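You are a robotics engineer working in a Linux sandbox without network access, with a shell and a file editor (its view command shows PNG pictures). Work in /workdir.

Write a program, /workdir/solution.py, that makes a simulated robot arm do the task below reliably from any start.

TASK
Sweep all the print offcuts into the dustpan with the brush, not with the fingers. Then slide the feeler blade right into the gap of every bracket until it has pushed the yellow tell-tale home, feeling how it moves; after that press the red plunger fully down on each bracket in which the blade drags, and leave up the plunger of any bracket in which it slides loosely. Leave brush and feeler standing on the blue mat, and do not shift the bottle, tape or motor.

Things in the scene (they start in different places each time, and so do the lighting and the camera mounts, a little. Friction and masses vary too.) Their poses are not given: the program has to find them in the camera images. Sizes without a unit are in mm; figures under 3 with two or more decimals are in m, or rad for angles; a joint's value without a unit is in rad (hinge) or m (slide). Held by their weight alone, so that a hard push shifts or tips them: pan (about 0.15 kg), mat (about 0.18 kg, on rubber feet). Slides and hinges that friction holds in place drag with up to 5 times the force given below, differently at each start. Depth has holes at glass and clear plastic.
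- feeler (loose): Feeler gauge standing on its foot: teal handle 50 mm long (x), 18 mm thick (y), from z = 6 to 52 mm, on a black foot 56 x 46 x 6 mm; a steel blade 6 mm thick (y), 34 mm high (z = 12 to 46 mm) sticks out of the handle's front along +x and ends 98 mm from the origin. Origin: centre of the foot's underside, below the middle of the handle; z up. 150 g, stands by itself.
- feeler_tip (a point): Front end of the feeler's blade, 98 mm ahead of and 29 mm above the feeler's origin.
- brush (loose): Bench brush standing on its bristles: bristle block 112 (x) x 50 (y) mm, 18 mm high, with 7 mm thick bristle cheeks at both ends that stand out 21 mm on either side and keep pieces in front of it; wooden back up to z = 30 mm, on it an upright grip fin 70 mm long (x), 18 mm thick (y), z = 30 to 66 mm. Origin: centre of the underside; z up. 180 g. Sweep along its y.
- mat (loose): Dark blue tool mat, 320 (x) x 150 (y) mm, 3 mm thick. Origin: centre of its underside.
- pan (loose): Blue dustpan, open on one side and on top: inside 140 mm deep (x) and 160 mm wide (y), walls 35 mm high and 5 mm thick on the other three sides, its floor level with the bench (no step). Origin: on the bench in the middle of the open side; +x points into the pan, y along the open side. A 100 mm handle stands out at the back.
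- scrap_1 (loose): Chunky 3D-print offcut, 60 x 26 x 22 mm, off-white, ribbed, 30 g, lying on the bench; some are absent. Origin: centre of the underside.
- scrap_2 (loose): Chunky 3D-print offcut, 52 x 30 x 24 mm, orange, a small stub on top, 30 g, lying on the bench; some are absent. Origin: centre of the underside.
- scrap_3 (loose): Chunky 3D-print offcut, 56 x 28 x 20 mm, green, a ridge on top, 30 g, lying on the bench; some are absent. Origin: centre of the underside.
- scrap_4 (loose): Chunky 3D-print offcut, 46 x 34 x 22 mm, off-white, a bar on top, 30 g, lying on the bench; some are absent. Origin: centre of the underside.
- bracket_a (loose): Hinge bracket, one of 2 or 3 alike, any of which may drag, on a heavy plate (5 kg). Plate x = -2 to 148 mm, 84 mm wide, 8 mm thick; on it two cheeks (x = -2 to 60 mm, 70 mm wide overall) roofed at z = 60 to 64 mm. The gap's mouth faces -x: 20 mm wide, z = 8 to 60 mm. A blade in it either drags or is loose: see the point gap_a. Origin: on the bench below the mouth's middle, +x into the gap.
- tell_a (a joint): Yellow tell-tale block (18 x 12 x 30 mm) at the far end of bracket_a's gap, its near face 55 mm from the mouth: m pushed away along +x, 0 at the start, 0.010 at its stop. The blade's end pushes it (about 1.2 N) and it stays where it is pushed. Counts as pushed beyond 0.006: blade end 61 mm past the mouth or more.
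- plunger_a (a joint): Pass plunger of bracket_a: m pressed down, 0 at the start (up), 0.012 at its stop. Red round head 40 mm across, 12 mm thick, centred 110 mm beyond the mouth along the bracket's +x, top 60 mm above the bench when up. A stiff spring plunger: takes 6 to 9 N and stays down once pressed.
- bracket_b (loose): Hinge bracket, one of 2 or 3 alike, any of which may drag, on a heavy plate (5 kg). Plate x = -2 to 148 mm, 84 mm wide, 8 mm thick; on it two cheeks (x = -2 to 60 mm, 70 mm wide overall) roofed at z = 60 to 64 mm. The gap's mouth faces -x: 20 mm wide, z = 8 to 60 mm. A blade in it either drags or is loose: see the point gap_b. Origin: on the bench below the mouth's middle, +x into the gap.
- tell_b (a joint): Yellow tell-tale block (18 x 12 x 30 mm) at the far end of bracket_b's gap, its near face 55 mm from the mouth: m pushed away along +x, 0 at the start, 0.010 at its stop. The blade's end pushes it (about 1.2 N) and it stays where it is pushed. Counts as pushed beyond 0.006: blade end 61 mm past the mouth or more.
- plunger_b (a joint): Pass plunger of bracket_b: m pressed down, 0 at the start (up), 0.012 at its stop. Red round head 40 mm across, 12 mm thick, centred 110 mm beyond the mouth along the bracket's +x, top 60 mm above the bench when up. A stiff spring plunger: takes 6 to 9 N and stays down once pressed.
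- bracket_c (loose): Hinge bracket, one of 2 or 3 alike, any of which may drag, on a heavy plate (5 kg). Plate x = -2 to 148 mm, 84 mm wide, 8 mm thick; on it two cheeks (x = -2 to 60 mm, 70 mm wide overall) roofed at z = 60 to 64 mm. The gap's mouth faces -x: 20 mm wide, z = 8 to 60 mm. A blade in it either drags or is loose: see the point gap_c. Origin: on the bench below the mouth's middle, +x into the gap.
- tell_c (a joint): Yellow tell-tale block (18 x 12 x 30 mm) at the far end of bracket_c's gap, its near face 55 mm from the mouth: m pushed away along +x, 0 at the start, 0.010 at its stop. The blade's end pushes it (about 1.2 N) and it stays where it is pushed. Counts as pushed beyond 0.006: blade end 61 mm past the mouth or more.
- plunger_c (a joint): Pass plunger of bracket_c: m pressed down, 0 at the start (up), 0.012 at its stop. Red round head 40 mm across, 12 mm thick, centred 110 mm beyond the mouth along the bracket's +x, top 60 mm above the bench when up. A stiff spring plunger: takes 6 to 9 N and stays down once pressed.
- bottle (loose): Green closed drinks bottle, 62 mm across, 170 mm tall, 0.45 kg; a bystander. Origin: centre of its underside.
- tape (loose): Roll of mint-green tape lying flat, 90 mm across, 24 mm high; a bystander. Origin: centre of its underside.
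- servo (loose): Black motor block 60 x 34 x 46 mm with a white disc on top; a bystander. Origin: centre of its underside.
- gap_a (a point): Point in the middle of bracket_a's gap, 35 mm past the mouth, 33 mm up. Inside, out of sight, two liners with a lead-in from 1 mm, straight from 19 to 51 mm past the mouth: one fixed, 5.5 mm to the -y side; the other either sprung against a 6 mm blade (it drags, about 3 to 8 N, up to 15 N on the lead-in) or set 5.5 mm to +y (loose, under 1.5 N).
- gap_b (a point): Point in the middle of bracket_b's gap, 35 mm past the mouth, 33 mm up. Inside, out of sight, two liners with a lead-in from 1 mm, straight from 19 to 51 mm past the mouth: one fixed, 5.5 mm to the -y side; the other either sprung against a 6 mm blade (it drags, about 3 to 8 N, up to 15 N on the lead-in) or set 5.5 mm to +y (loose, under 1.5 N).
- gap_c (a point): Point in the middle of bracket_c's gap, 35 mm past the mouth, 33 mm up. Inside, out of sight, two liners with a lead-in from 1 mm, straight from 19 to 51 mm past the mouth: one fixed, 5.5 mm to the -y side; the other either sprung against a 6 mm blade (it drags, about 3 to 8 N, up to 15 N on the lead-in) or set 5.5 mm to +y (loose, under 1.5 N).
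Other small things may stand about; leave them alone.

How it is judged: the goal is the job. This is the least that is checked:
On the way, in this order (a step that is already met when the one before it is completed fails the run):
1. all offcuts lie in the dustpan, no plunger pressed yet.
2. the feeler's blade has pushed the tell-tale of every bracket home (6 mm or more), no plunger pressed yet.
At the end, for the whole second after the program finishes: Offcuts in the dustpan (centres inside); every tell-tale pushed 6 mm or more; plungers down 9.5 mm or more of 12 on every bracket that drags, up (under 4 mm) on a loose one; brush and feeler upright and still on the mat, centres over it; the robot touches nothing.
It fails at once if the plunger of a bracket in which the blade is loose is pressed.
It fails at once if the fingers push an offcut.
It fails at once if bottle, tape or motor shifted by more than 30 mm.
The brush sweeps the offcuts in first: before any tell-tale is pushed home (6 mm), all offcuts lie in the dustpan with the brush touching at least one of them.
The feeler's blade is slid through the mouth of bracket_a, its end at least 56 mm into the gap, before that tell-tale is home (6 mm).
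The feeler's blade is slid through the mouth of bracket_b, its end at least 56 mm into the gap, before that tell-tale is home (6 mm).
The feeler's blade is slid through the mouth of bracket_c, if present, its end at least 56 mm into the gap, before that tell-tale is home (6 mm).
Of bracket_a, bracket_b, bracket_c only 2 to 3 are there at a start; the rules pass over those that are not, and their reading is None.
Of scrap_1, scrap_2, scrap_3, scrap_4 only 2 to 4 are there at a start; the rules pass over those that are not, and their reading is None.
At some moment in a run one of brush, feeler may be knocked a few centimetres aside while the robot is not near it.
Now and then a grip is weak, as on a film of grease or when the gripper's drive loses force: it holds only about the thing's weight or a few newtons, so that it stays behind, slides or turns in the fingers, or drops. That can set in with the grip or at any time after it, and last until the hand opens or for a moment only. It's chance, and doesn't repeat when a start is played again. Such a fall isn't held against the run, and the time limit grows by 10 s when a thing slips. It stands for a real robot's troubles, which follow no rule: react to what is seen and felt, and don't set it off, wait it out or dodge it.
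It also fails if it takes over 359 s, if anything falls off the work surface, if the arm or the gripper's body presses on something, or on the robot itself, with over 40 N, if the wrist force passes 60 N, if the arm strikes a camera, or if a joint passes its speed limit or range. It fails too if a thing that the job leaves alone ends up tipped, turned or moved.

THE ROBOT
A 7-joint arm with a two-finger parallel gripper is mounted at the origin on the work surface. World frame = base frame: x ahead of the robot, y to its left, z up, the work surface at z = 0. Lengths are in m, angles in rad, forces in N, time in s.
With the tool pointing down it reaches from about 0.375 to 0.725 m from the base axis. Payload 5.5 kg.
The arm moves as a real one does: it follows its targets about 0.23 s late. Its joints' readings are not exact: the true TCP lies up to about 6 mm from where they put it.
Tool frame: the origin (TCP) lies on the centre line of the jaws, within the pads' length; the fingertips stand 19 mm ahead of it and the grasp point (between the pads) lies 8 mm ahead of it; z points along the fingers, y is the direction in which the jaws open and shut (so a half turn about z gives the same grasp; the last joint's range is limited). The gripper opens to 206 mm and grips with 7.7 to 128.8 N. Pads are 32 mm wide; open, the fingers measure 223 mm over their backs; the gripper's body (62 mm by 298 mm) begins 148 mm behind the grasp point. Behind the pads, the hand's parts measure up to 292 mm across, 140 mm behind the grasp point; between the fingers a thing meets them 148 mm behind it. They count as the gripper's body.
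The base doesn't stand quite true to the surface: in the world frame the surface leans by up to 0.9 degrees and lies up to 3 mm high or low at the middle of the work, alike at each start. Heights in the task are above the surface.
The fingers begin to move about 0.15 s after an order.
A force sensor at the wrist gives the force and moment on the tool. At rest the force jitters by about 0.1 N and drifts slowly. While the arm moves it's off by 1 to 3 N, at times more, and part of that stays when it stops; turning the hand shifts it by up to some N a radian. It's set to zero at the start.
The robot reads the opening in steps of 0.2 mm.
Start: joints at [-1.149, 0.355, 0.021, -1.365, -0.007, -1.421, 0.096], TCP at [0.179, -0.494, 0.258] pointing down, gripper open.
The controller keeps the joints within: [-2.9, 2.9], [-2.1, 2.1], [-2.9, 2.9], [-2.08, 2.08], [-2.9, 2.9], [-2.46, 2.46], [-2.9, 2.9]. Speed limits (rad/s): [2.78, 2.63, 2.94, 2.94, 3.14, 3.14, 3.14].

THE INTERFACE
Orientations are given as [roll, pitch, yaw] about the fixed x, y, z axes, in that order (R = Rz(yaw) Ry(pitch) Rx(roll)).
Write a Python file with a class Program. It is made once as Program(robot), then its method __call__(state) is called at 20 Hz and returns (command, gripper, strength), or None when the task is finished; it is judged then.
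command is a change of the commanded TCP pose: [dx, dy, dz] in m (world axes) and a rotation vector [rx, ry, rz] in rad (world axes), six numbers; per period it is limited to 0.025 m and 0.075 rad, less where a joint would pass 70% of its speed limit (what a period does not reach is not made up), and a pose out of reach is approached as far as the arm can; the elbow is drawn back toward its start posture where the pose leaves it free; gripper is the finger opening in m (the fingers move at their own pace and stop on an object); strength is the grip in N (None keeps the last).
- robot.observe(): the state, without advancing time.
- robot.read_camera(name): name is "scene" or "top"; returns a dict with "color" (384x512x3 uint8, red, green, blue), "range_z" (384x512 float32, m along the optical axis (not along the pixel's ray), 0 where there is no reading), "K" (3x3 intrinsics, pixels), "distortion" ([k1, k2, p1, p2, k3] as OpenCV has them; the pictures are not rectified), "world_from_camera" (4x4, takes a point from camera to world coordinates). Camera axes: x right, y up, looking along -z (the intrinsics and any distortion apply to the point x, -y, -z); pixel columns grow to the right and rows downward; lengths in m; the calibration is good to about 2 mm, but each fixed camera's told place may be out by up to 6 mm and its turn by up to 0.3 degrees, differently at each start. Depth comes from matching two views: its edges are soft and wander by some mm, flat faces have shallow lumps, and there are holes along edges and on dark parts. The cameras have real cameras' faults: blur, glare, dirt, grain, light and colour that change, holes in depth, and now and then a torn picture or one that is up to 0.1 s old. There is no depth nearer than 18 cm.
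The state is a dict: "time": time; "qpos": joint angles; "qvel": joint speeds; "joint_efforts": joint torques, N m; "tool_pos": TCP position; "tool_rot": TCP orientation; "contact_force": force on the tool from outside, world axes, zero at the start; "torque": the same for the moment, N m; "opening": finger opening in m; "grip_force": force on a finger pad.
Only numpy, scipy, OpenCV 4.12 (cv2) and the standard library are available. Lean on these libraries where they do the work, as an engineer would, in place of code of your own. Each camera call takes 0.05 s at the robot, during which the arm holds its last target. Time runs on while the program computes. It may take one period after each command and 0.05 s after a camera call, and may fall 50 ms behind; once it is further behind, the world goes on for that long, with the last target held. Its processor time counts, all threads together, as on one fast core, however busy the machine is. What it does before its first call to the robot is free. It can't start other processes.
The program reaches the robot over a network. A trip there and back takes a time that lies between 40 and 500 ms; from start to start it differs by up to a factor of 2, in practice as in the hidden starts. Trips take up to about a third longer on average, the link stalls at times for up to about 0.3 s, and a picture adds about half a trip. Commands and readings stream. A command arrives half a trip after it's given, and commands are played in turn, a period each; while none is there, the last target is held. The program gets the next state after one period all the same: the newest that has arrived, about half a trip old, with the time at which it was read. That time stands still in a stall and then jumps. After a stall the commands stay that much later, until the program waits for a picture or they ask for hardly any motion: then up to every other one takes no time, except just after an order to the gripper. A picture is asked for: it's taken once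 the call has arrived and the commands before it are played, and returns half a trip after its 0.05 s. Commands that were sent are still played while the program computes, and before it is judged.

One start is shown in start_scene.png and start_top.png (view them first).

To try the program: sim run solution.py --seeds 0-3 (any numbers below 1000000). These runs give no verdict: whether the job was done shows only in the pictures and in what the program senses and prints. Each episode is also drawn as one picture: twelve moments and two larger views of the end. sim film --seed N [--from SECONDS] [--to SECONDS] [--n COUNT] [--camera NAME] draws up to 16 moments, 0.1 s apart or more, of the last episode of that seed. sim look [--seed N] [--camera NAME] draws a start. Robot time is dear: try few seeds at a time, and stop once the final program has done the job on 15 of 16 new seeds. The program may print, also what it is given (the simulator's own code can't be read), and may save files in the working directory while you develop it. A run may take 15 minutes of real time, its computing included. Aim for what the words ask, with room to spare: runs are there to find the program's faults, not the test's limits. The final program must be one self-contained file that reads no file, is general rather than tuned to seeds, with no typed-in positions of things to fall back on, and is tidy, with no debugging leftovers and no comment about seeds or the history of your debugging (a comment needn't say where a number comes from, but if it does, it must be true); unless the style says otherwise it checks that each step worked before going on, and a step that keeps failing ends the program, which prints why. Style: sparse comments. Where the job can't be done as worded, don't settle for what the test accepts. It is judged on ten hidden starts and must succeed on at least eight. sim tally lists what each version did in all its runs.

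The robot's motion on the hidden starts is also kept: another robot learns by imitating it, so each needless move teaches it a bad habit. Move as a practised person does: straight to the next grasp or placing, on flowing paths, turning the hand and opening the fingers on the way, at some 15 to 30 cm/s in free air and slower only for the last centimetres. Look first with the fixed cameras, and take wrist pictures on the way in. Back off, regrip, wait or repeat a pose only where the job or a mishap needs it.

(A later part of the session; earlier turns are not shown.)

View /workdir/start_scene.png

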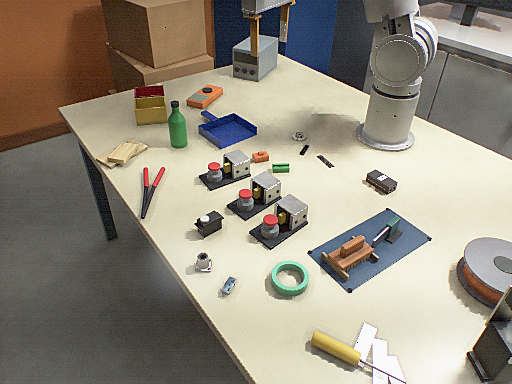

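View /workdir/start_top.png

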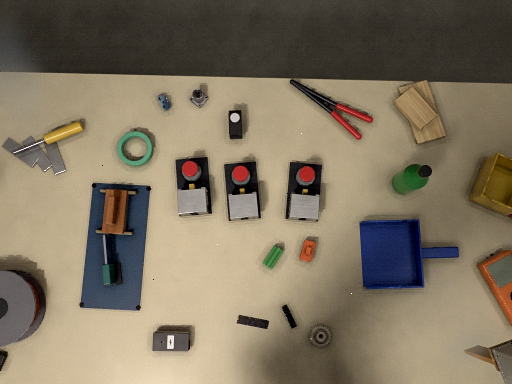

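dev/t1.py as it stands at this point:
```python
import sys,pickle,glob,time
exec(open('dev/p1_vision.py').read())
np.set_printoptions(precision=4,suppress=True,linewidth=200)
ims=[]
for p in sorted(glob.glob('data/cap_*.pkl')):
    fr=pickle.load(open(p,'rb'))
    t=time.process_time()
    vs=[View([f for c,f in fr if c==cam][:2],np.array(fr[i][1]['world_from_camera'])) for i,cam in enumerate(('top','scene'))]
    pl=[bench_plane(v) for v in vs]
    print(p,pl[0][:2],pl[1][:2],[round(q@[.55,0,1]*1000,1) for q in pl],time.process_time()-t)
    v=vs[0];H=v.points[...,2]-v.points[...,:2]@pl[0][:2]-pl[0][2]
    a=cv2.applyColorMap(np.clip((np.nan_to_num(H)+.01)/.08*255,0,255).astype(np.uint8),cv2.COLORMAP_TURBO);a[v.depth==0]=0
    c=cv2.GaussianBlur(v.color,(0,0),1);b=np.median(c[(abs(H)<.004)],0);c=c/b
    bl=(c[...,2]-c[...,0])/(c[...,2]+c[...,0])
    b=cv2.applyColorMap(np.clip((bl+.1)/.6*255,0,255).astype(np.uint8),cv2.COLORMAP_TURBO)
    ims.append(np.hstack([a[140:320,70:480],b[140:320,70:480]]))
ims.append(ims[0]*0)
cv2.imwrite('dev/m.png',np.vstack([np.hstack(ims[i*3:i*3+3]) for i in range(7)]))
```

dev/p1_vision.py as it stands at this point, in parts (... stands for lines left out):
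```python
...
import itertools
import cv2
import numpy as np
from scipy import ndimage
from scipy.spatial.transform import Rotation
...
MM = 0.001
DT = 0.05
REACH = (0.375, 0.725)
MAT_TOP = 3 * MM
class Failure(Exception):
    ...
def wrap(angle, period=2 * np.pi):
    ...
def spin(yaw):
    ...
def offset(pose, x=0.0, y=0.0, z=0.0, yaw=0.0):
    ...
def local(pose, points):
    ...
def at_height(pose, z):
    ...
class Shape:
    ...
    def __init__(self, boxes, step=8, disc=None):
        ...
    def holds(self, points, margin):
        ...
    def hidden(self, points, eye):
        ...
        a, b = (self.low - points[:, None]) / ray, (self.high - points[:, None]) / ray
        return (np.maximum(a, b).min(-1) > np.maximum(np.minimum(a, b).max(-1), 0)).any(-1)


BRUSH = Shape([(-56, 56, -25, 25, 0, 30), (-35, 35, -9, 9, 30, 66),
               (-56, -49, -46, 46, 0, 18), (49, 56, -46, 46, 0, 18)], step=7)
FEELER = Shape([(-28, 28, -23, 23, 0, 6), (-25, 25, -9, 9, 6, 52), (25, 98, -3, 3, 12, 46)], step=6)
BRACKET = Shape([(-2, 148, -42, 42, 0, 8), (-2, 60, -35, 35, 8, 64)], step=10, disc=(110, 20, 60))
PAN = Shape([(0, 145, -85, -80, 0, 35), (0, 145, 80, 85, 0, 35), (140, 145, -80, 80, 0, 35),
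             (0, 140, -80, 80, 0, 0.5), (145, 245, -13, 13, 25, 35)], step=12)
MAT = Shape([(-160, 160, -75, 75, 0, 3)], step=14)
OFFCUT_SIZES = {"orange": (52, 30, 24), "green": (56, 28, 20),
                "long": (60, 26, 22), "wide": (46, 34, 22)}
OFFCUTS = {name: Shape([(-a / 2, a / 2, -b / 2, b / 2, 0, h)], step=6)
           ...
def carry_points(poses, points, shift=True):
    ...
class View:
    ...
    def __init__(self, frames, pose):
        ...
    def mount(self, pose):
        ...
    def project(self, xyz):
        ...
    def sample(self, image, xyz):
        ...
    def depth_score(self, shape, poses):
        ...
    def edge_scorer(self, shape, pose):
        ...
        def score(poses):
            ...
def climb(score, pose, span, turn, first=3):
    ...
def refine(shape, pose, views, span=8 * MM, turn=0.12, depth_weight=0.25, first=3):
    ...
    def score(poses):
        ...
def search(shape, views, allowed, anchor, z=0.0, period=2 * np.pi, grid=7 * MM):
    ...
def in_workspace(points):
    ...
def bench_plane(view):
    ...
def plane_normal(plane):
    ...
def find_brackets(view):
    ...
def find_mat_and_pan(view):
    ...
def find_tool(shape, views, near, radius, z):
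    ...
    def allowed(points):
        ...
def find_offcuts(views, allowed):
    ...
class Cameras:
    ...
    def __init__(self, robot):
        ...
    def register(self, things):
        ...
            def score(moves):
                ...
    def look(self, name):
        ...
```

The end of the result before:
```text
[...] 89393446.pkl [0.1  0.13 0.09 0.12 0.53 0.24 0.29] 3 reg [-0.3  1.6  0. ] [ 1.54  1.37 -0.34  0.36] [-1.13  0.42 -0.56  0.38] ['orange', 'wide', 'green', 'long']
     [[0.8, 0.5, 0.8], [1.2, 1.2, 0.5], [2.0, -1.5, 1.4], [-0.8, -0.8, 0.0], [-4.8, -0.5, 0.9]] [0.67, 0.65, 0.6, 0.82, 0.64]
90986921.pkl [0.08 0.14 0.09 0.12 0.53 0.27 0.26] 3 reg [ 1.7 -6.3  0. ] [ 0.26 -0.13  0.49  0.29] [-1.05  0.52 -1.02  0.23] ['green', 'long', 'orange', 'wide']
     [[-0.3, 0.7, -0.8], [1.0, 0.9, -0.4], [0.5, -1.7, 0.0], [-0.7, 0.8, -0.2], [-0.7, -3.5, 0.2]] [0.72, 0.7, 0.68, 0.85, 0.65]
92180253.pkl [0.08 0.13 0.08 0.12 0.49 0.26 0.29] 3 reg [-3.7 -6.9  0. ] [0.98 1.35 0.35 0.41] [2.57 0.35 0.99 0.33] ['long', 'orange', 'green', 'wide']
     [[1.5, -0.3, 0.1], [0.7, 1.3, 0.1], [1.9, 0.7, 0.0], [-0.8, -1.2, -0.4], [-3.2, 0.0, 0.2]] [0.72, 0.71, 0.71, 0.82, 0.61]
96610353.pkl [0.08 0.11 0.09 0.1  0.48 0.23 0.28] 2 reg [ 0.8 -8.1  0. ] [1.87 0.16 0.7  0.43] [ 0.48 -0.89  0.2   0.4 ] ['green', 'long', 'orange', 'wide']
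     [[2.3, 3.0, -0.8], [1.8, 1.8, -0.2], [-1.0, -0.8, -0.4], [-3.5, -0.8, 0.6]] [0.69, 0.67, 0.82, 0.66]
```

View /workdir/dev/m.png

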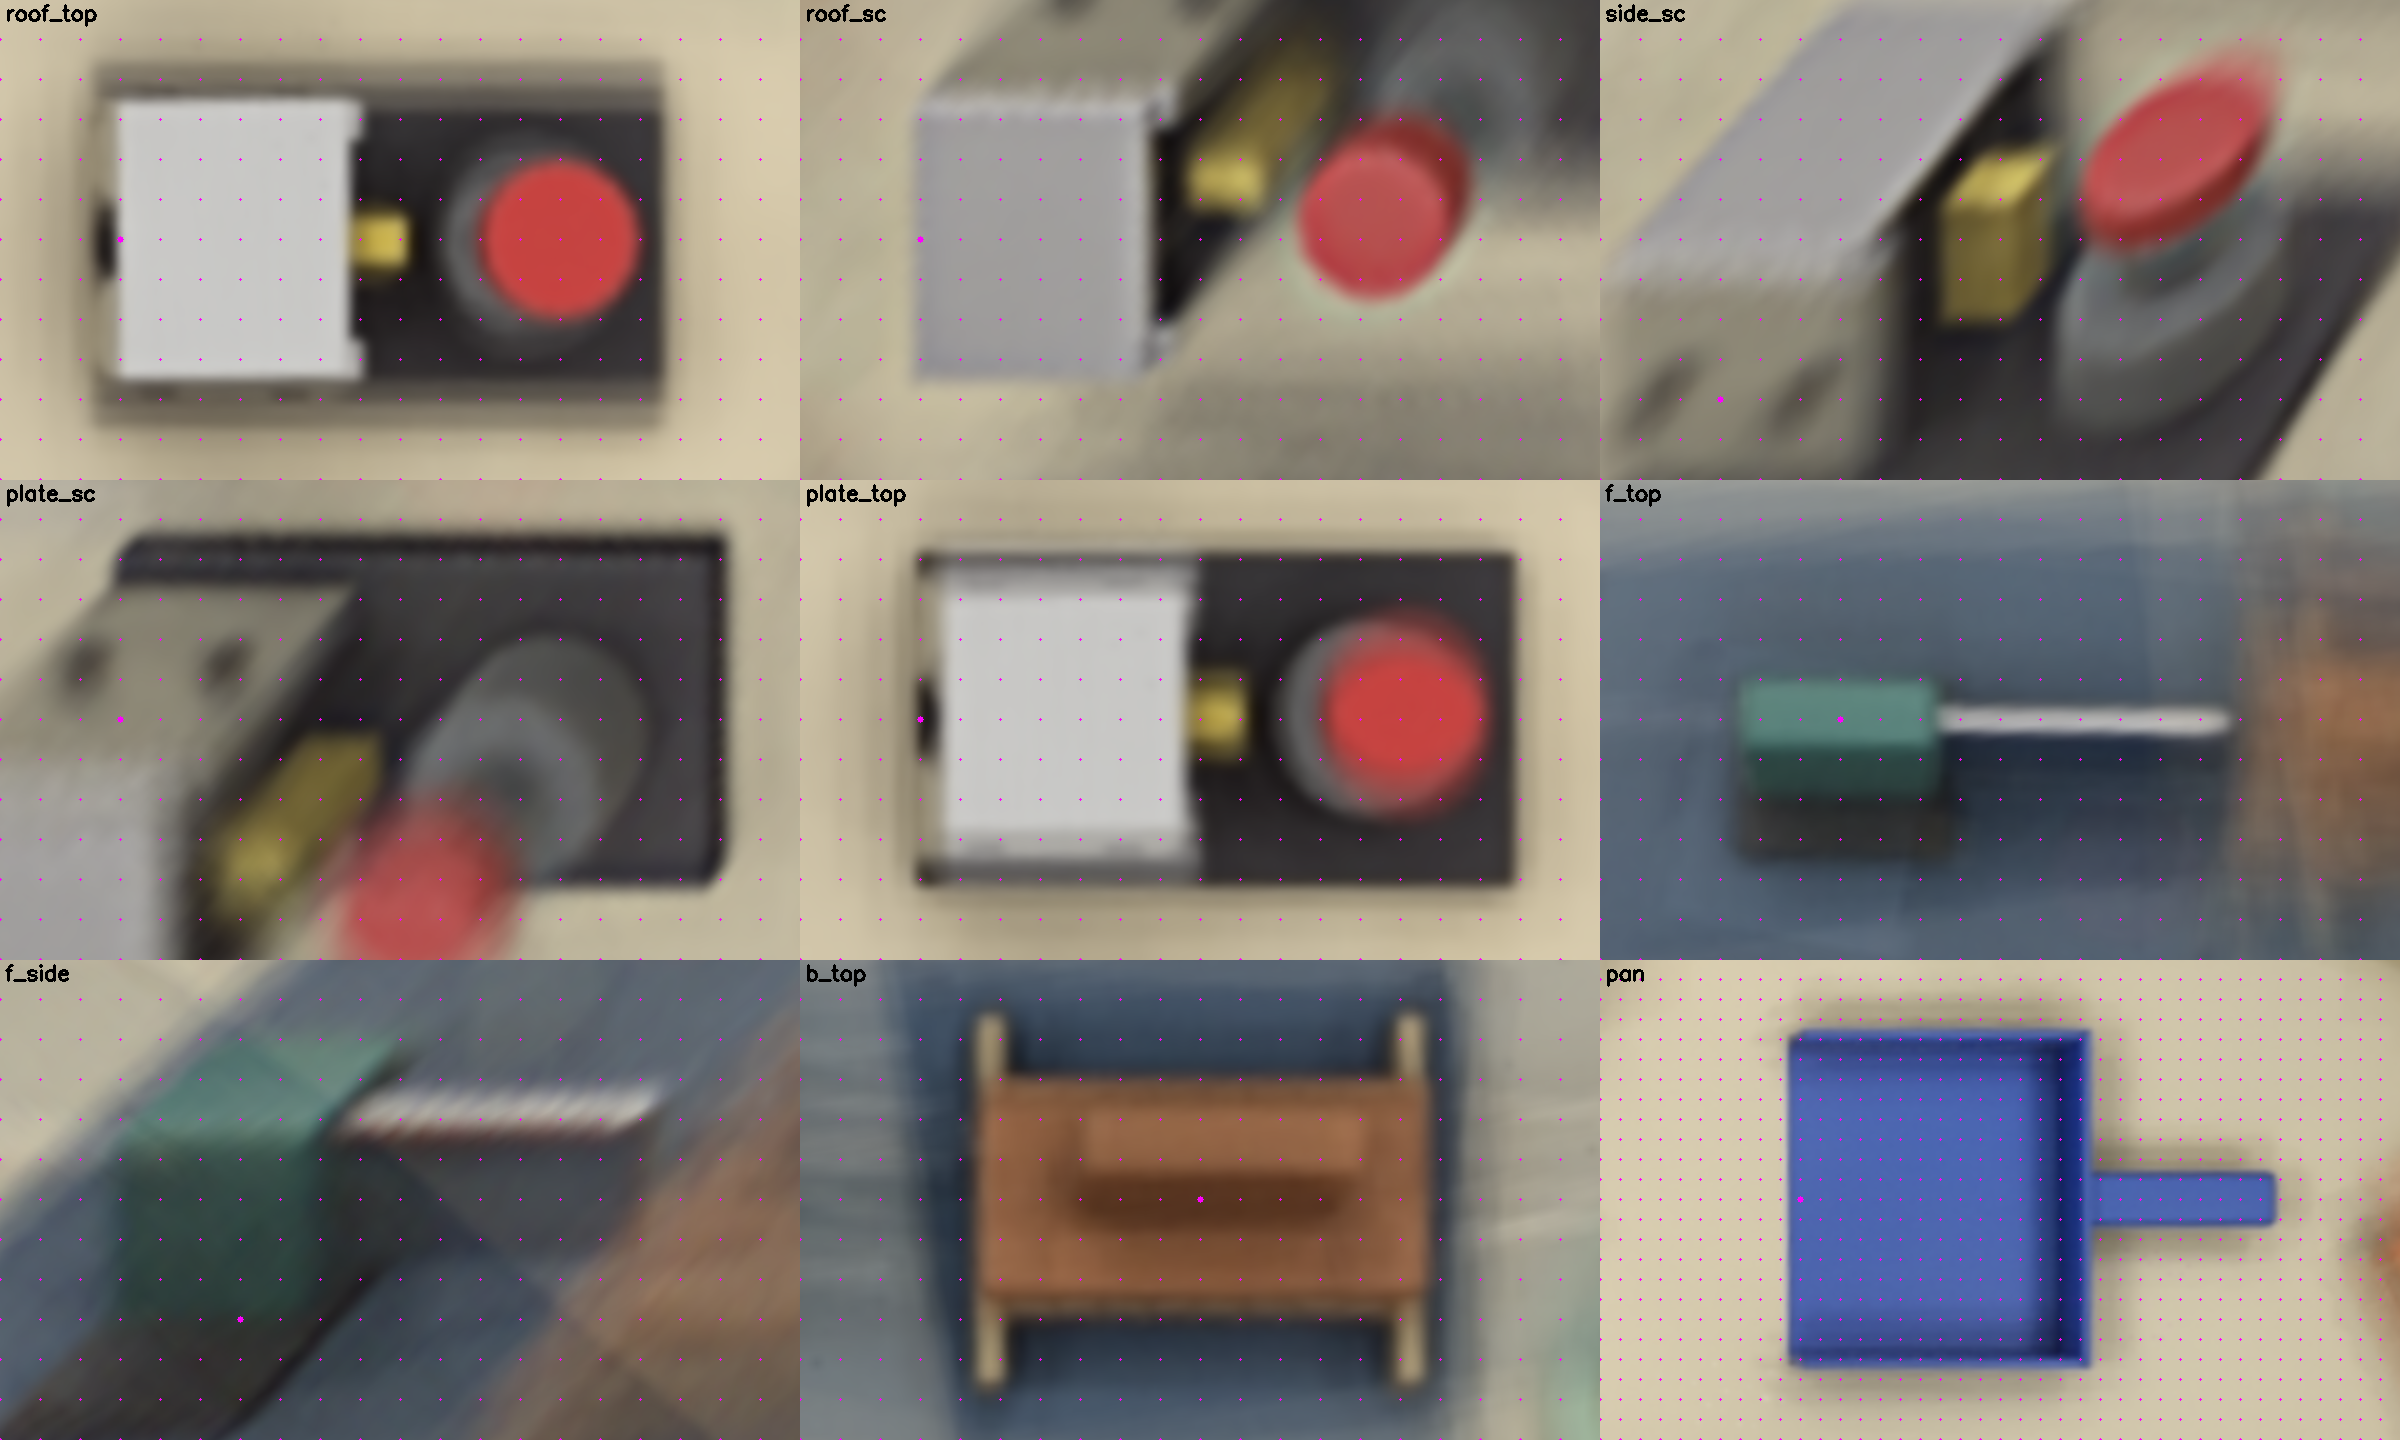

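```bash
cd /workdir; python3 - <<'E'
s=open('dev/p1_vision.py').read()
s=s.replace("(-2, 60, -35, 35, 8, 64)]","(-1, 58, -35, 35, 8, 64)]")
open('dev/p1_vision.py','w').write(s)
E
cat > dev/p3_arm.py <<'E'


# ---------------------------------------------------------------- arm

FINGERTIP = 19 * MM
DOWN = Rotation.from_euler("x", np.pi)


class Arm:
    """Steers the point between the fingertips, hand pointing down, in the bench frame."""

    def __init__(self, cameras, state):
        self.tilt, self.origin = cameras.tilt, cameras.origin
        self.bias = np.zeros(3)
        self.sent = state["tool_pos"], Rotation.from_euler("xyz", state["tool_rot"])
        self.jaws, self.strength = state["opening"], None
        self.sense(state)
        self.target = self.pose

    def sense(self, state):
        turn = self.tilt.inv() * Rotation.from_euler("xyz", state["tool_rot"])
        tip = self.tilt.inv().apply(state["tool_pos"] - self.origin) - (0, 0, FINGERTIP)
        self.pose = np.append(tip, turn.as_euler("xyz")[2])
        self.force = self.tilt.inv().apply(state["contact_force"])
        self.time, self.opening, self.grip = state["time"], state["opening"], state["grip_force"]

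    def command(self):
        position = self.tilt.apply(self.target[:3] + (0, 0, FINGERTIP)) + self.origin
        turn = self.tilt * Rotation.from_euler("z", self.target[3]) * DOWN
        shift, twist = position - self.sent[0], (turn * self.sent[1].inv()).as_rotvec()
        self.sent = position, turn
        return np.r_[shift, twist], self.jaws, self.strength

    def path(self, legs, blend):
        """Setpoints through (pose, speed) legs, with corners, start and stop rounded off."""
        poses, times = [self.target], [0.0]
        for pose, speed in legs:
            step = pose - poses[-1]
            times.append(times[-1] + max(np.linalg.norm(step[:3]) / speed, abs(step[3]) / 0.8, 1e-3))
            poses.append(pose)
        window = np.hanning(round(blend / DT) + 2)[1:-1]
        clock = np.arange(2 - len(window), np.ceil(times[-1] / DT) + len(window)) * DT
        return np.transpose([np.convolve(np.interp(clock, times, axis), window / window.sum(), "valid")
                             for axis in np.transpose(poses)])

    def move(self, *legs, blend=0.45, until=None):
        """Follow the legs; True if the condition cut the move short."""
        for self.target in self.path(legs, blend):
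            yield
            if until and until():
                return True
        return False

    def settle(self, tolerance=1.5 * MM, patience=1.5):
        for _ in range(round(patience / DT)):
            if np.linalg.norm((self.pose - self.target)[:3]) < tolerance:
                return
            yield
E
cat > dev/x1.py <<'E'

def wait(t):
    for _ in range(round(t/DT)): yield
class Program:
    def __init__(self, robot):
        self.robot=robot; self.steps=None
    def __call__(self, state):
        if self.steps is None:
            self.cameras=Cameras(self.robot); self.arm=Arm(self.cameras,state); self.steps=self.job()
        self.arm.sense(state)
        try: next(self.steps)
        except StopIteration: return None
        return self.arm.command()
    def job(self):
        C=self.cameras;A=self.arm;top,sc=C.views
        br=find_brackets(top);mat,pan=find_mat_and_pan(top)
        C.register([(BRACKET,b) for b in br]+[(MAT,mat),(PAN,pan)])
        B=find_tool(BRUSH,C.views,mat,.2,MAT_TOP)[0];F=find_tool(FEELER,C.views,mat,.2,MAT_TOP)[0]
        B[3]=wrap(B[3],np.pi);F[3]=wrap(F[3]);pan[3]=wrap(pan[3])
        br.sort(key=lambda b:-b[1])
        for b in br:b[3]=wrap(b[3])
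        def ok(q):
            l=local(pan,q);return in_workspace(q)&(abs(l[:,1])<.12)&(l[:,0]<-.012)&(l[:,0]>-.5)
        O=find_offcuts(C.views,ok)
        self.info=dict(br=br,pan=pan,mat=mat,B=B,F=F,O=O);print(self.info)
        g=offset(B,z=.042);A.jaws=.06;A.strength=50
        self.tag='approach'
        yield from A.move((np.array([.45,-.12,.22,-.6]),.3),(at_height(g,.11),.3))
        C.look('scene');C.look('top')
        yield from A.move((g,.12));yield from A.settle()
        A.jaws=0;self.tag='close';yield from wait(1.2)
        v=C.look('scene');B2=refine(BRUSH,B,[v],.012,.1,first=5);print('shift',local(B,B2[0]),B2)
        e=spin(B[3])@(0,local(B,B2[0])[1],0)
        P=np.array(list(O.values()));x=P[:,0].mean();y0=P[:,1].max()+.075
        H=lambda p:p+np.r_[-e[:2],0,0]
        s=H(np.array([x,y0,.047,0]));end=H(offset(offset(at_height(pan,.047),x=-.020),yaw=np.pi/2))
        self.tag='carry'
        yield from A.move((at_height(g,.125),.2),(at_height(s,.125),.25),(s,.15))
        self.tag='sweep'
        yield from A.move((np.array([s[0],-.12,.047,0]),.12),(end,.1));yield from A.settle()
        C.look('scene');C.look('top')
        self.tag='back'
        yield from A.move((offset(end,y=.04),.15),(np.array([.47,.1,.125,0]),.25))
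        C.look('scene');C.look('top')
        yield from A.move((at_height(g,.125),.25));C.look('scene');C.look('top')
        yield from A.move((offset(g,z=.0005),.1));yield from A.settle()
        A.jaws=.06;self.tag='open';yield from wait(.8);C.look('scene')
        g=H(offset(F,x=-.003,z=.018))
        yield from A.move((at_height(A.target,.1),.2),(at_height(g,.1),.25),(g,.12));yield from A.settle()
        A.jaws=0;A.strength=40;self.tag='close';yield from wait(1.2);C.look('scene')
        for i,b in enumerate(br):
            at=lambda d:H(offset(b,x=d-.101,z=.018+.005))
            self.tag='carry'
            if i==0: yield from A.move((offset(g,z=.012),.1),(offset(at(-.025),z=.01),.2),(at(-.015),.1))
            else: yield from A.move((at(-.025),.2),(at(-.015),.1))
            yield from A.settle();self.tag=f'pre{i}';yield from wait(.5);C.look('scene');C.look('top')
            f0=A.force.copy();self.tag=f'in{i}'
            yield from A.move((at(.058),.03),(at(.070),.006),blend=.3,until=lambda:np.linalg.norm(A.force-f0)>25)
            self.tag=f'hold{i}';yield from wait(.8);C.look('scene')
            self.tag=f'out{i}'
            yield from A.move((at(-.02),.04),blend=.3)
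        self.tag='carry'
        yield from A.move((offset(g,z=.012),.2),(g,.05));yield from A.settle()
        A.jaws=.06;yield from wait(.8)
        yield from A.move((at_height(g,.11),.2));A.jaws=0
        p=H(offset(br[0],x=.11,z=.072))
        yield from A.move((at_height(p,.11),.25),(p,.1));yield from A.settle();C.look('scene')
        f0=A.force.copy();self.tag='press'
        yield from A.move((at_height(p,.04),.008),blend=.2,until=lambda:A.force[2]-f0[2]>35)
        yield from wait(.6);self.tag='up'
        yield from A.move((at_height(p,.12),.1));C.look('scene');C.look('top')
E
cat > dev/logwrap.py <<'E'

import pickle as _pk
_P=Program
class _R:
    def __init__(s,r,o): s.r=r;s.o=o
    def observe(s): return s.r.observe()
    def read_camera(s,n):
        f=s.r.read_camera(n);s.o.frames.append((n,f,len(s.o.log)));return f
class Program:
    def __init__(s,robot):
        s.frames=[];s.log=[];s.p=_P(_R(robot,s))
    def save(s):
        n=int(s.frames[0][1]['color'].sum())
        info={k:v for k,v in vars(s.p).items() if isinstance(v,(dict,list,np.ndarray)) and k not in('tools',)}
        try:_pk.dumps(info)
        except Exception: info={}
        _pk.dump(dict(frames=s.frames,log=s.log,info=info),open(f'/workdir/data/run_{n}.pkl','wb'));print('log',n)
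    def __call__(s,st):
        try: out=s.p(st)
        except Exception:
            s.save();raise
        a=getattr(s.p,'arm',None)
        if a is not None:
            g=s.p.steps;names=[]
            while g is not None and getattr(g,'gi_frame',None) is not None: names.append(g.__name__);g=g.gi_yieldfrom
            s.log.append(dict(st=st,target=a.target.copy(),pose=a.pose.copy(),force=a.force.copy(),jaws=a.jaws,tag=getattr(s.p,'tag','/'.join(names[1:]))))
        if out is None or (st['time']>340 and len(s.log)%100==0): s.save()
        return out
E
cat dev/p1_vision.py dev/p3_arm.py dev/x1.py dev/logwrap.py > dev/exp1.py; time sim run dev/exp1.py --seeds 5-7; ls pics
```

```text
seed 5: stopped at 62.73 s: the force at the wrist passed 60 N (62.73 s, 0.18 s of it while the program computed)
  peaks (forces smoothed over 0.04 s; joint_speed as a share of its limit): {'wrist_N': 60.19, 'joint_speed': 0.28}
  printed:
    {'br': [array([0.56350005, 0.01952   , 0.        , 0.1       ]), array([ 0.56145381, -0.13367971,  0.        , -0.12568951])], 'pan': array([ 0.46069042, -0.29063455,  0.        , -1.64900639]), 'mat': array([0.50718164, 0.33961601, 0.        , 3.11885874]), 'B': array([0.60098   , 0.35195202, 0.003     , 0.05464   ]), 'F': array([ 0.42444002,  0.34924002,  0.003     , -0.13719951]), 'O': {'orange': array([ 0.47633337, -0.05794667,  0.        ,  0.98213706]), 'green': array([0.44912502, 0.11166667, 0.        , 1.50829633]), 'long': array([ 0.46144001, -0.13594668,  0.        ,  1.33229633]), 'wide': array([0.46305336, 0.03394667, 0.        , 0.03965927])}}
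    shift [0.0106154  0.00182298 0.        ] (array([0.61148   , 0.35435202, 0.003     , 0.03464   ]), 0.302598237991333)
seed 6: stopped at 72.47 s: the force at the wrist passed 60 N (72.47 s, 0.16 s of it while the program computed)
  peaks (forces smoothed over 0.04 s; joint_speed as a share of its limit): {'wrist_N': 60.76, 'joint_speed': 0.26}
  printed:
    {'br': [array([ 0.57214505,  0.13713   ,  0.        , -0.0134    ]), array([0.54847499, 0.02173   , 0.        , 0.11125   ]), array([ 0.55195876, -0.13869029,  0.        ,  0.08228951])], 'pan': array([ 0.48593903, -0.28021354,  0.        , -1.59704305]), 'mat': array([0.49919724, 0.33110703, 0.        , 3.13229383]), 'B': array([0.59020003, 0.315452  , 0.003     , 0.02424   ]), 'F': array([ 0.42501602,  0.34137202,  0.003     , -0.18223951]), 'O': {'green': array([0.46256001, 0.11312501, 0.        , 0.41415927]), 'long': array([0.46289835, 0.11445834, 0.        , 0.40215927]), 'orange': array([ 0.48600003, -0.13345833,  0.        ,  2.45027412]), 'wide': array([ 0.46461335, -0.05735167,  0.        ,  0.46431853])}}
    shift [-0.00020793  0.00330601  0.        ] (array([0.58991203, 0.318752  , 0.003     , 0.02424   ]), 0.2517717778682709)
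seed 7: stopped at 72.18 s: the force at the wrist passed 60 N (72.18 s, 0.17 s of it while the program computed)
  peaks (forces smoothed over 0.04 s; joint_speed as a share of its limit): {'wrist_N': 60.19, 'joint_speed': 0.27}
  printed:
    {'br': [array([ 0.57172005,  0.14464667,  0.        , -0.0685    ]), array([0.55329999, 0.0043    , 0.        , 0.1464    ]), array([ 0.57858005, -0.125265  ,  0.        ,  0.01755   ])], 'pan': array([ 0.46329426, -0.27629651,  0.        , -1.51279682]), 'mat': array([0.49515485, 0.33979111, 0.        , 3.11723099]), 'B': array([ 0.589576  ,  0.34144002,  0.003     , -0.0383    ]), 'F': array([ 0.41125202,  0.32254   ,  0.003     , -0.04119951]), 'O': {'orange': array([0.45264835, 0.024     , 0.        , 2.10895559]), 'green': array([0.45291668, 0.10342334, 0.        , 0.11315927]), 'long': array([ 0.45087502, -0.06117834,  0.        ,  1.18213706]), 'wide': array([ 0.47853002, -0.13831501,  0.        ,  0.60065927])}}
    shift [-0.00115267 -0.00094483  0.        ] (array([ 0.588388  ,  0.34054002,  0.003     , -0.053     ]), 0.318203866481781)
seed 5 drawn, picture: /workdir/pics/film_23_5.png
seed 6 drawn, picture: /workdir/pics/film_23_6.png
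seed 7 drawn, picture: /workdir/pics/film_23_7.png
3 run
film_23_5.png
film_23_6.png
film_23_7.png
look_1.png
look_2.png
look_3.png
look_4.png
look_5.png
look_6.png
look_7.png
look_8.png

real	1m42.442s
user	0m0.036s
sys	0m0.010s
```

View /workdir/pics/film_23_5.png

```bash
cd /workdir; ls data | grep run; for s in 5 6 7; do sim film --seed $s --from 11 --to 19 --n 16 --camera scene; done
```

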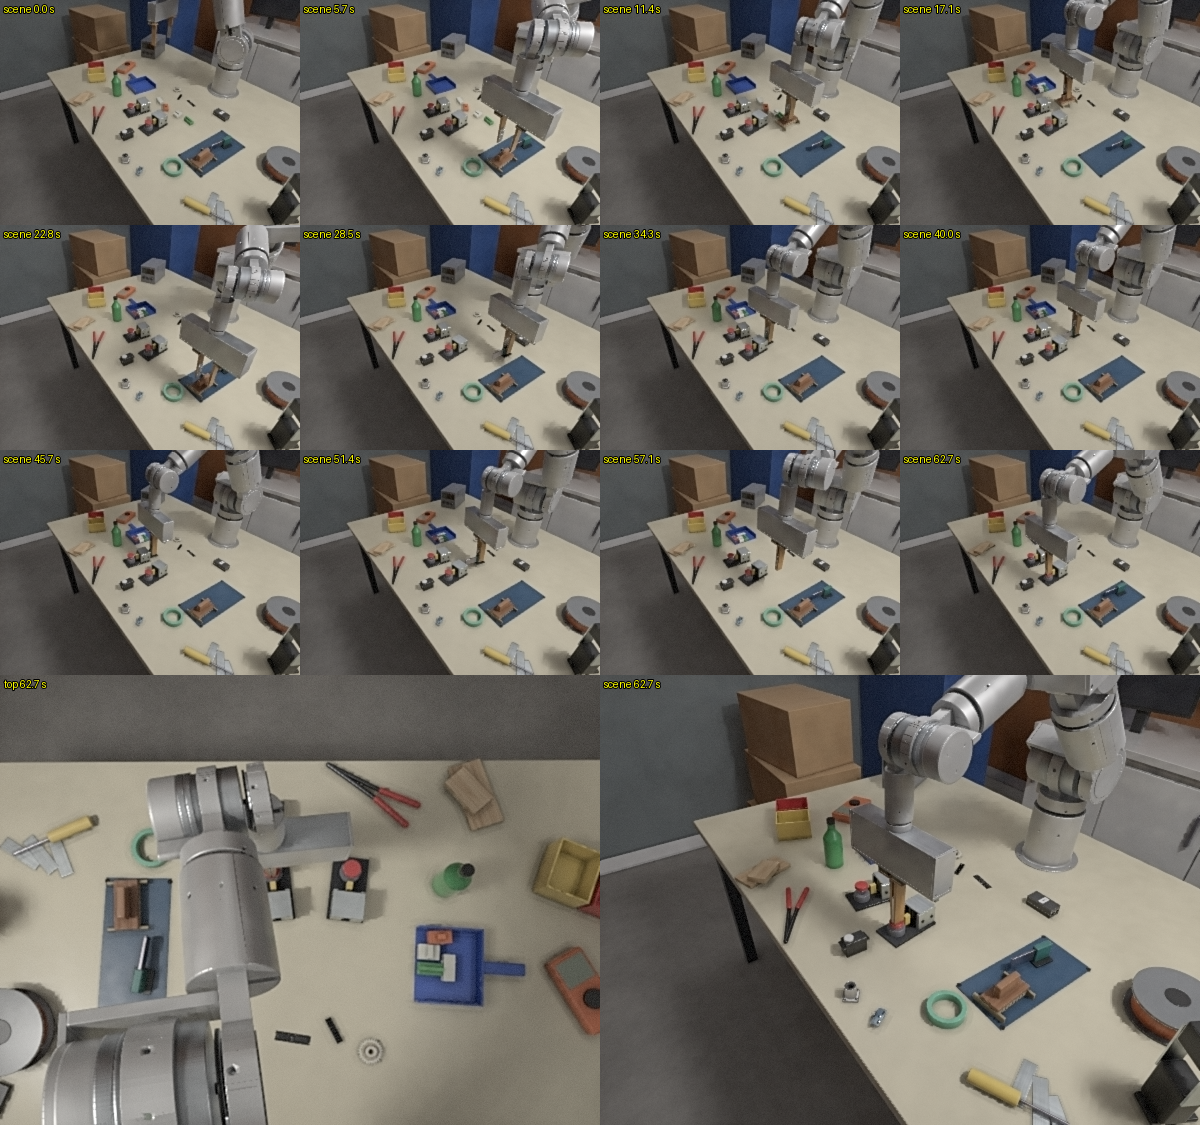

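```text
picture: /workdir/pics/part_0_5.png
picture: /workdir/pics/part_1_6.png
picture: /workdir/pics/part_2_7.png
```

View /workdir/pics/film_23_7.png

View /workdir/pics/part_0_5.png

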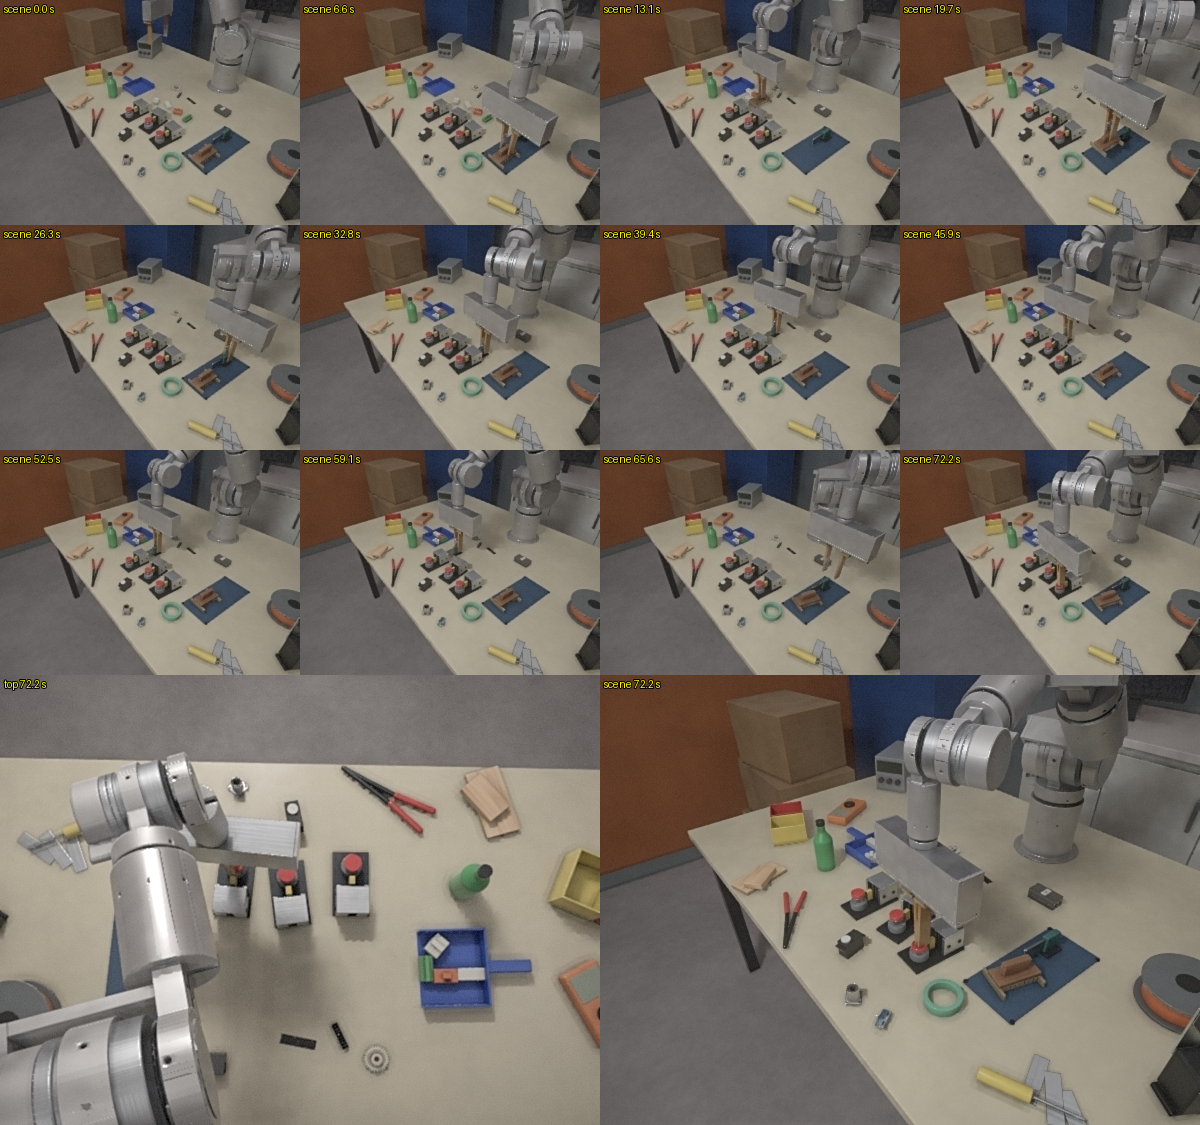

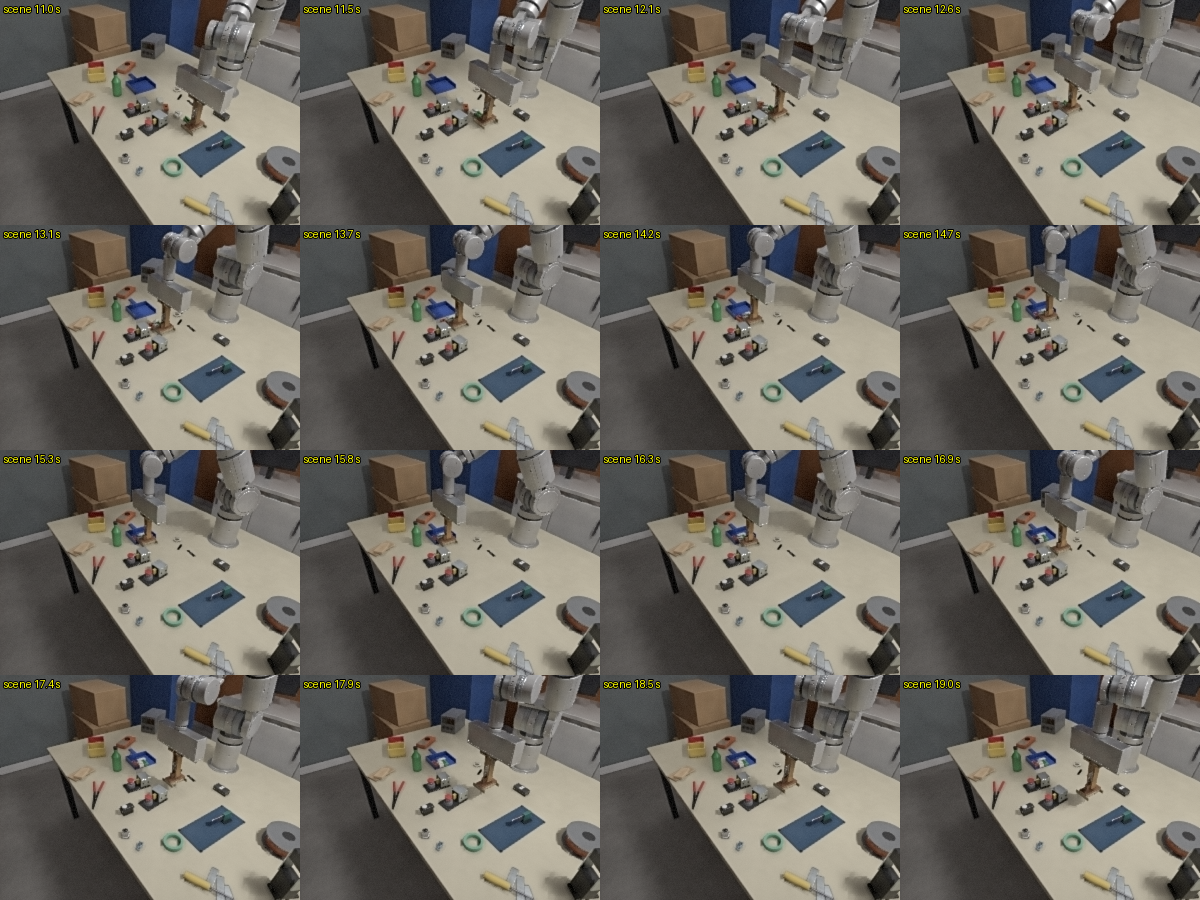

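```bash
cd /workdir; python3 - <<'E'
s=open('dev/logwrap.py').read()
a=s.index("    def save(s):");b=s.index("    def __call__")
s=s[:a]+'''    def save(s):
        if not hasattr(s,'fh'):
            n=int(s.frames[0][1]['color'].sum());print('log',n);s.fh=open(f'/workdir/data/run_{n}.pkl','wb');s.nf=s.nl=0
        info={k:v for k,v in vars(s.p).items() if k in('info','brackets','pan','mat','offcuts')}
        _pk.dump((s.frames[s.nf:],s.log[s.nl:],info),s.fh);s.fh.flush();s.nf=len(s.frames);s.nl=len(s.log)
'''+s[b:].replace("if out is None or (st['time']>340 and len(s.log)%100==0): s.save()","if out is None or len(s.log)%4==0: s.save()")
open('dev/logwrap.py','w').write(s)
s=open('dev/x1.py').read()
s=s.replace("(at_height(p,.04),.008),blend=.2,until=lambda:A.force[2]-f0[2]>35)","(at_height(p,.04),.003),blend=.2,until=lambda:A.force[2]-f0[2]>25)").replace("z=.072","z=.068")
open('dev/x1.py','w').write(s)
E
cat > dev/lg.py <<'E'
import pickle,numpy as np,cv2
def load(n):
    fh=open(n if '/' in str(n) else f'data/run_{n}.pkl','rb');F=[];L=[];info={}
    while True:
        try: f,l,info=pickle.load(fh)
        except Exception: break
        F+=f;L+=l
    return F,L,info
def plot(series,w=900,h=260,title=''):
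    im=np.full((h,w,3),255,np.uint8)
    X=np.concatenate([s[0] for s in series]);Y=np.concatenate([s[1] for s in series])
    x0,x1,y0,y1=X.min(),X.max()+1e-6,min(Y.min(),-1),max(Y.max(),1)
    px=lambda x:35+(x-x0)/(x1-x0)*(w-40);py=lambda y:h-18-(y-y0)/(y1-y0)*(h-34)
    def ticks(a,b):
        st=min((s for s in(.1,.2,.5,1,2,5,10,20,50,100,200) if (b-a)/s<12),default=500);return np.arange(np.ceil(a/st)*st,b,st)
    for x in ticks(x0,x1): cv2.line(im,(int(px(x)),0),(int(px(x)),h-16),(225,)*3);cv2.putText(im,f'{x:g}',(int(px(x))-8,h-3),0,.38,(0,0,0))
    for y in ticks(y0,y1): cv2.line(im,(35,int(py(y))),(w,int(py(y))),(150 if abs(y)<1e-9 else 225,)*3);cv2.putText(im,f'{y:.3g}',(0,int(py(y))+4),0,.38,(0,0,0))
    for s,c in zip(series,[(0,0,220),(0,160,0),(220,0,0),(0,0,0),(200,0,200),(0,160,200)]):
        cv2.polylines(im,[np.int32(np.c_[px(s[0]),py(s[1])])],False,c,1,cv2.LINE_AA)
    cv2.putText(im,title,(40,12),0,.45,(0,0,0));return im
def grid(ims,n):
    ims=list(ims)+[ims[0]*0+255]*(-len(ims)%n)
    return np.vstack([np.hstack(ims[i:i+n]) for i in range(0,len(ims),n)])
E
cat dev/p1_vision.py dev/p3_arm.py dev/x1.py dev/logwrap.py > dev/exp1.py; sim run dev/exp1.py --seeds 6-7 | cut -c1-200
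```

```text
seed 6: ran (79.81 s, 0.18 s of it while the program computed)
  peaks (forces smoothed over 0.04 s; joint_speed as a share of its limit): {'wrist_N': 41.97, 'joint_speed': 0.26}
  printed:
    {'br': [array([ 0.57214505,  0.13713   ,  0.        , -0.0134    ]), array([0.54847499, 0.02173   , 0.        , 0.11125   ]), array([ 0.55195876, -0.13869029,  0.        ,  0.08228951])], 'pan': a
    log 78156295
    shift [0.00069937 0.00359611 0.        ] (array([0.59081203, 0.319064  , 0.003     , 0.00934   ]), 0.2771894335746765)
seed 7: ran (80.58 s, 0.21 s of it while the program computed)
  peaks (forces smoothed over 0.04 s; joint_speed as a share of its limit): {'wrist_N': 40.49, 'joint_speed': 0.27}
  printed:
    {'br': [array([ 0.57172005,  0.14464667,  0.        , -0.0685    ]), array([0.55329999, 0.0043    , 0.        , 0.1464    ]), array([ 0.57858005, -0.125265  ,  0.        ,  0.01755   ])], 'pan': a
    log 84410770
    shift [-0.00145286 -0.00063209  0.        ] (array([ 0.5881    ,  0.34086402,  0.003     , -0.0506    ]), 0.3017066717147827)
seed 6 drawn, picture: /workdir/pics/film_25_6.png
seed 7 drawn, picture: /workdir/pics/film_25_7.png
2 run
```

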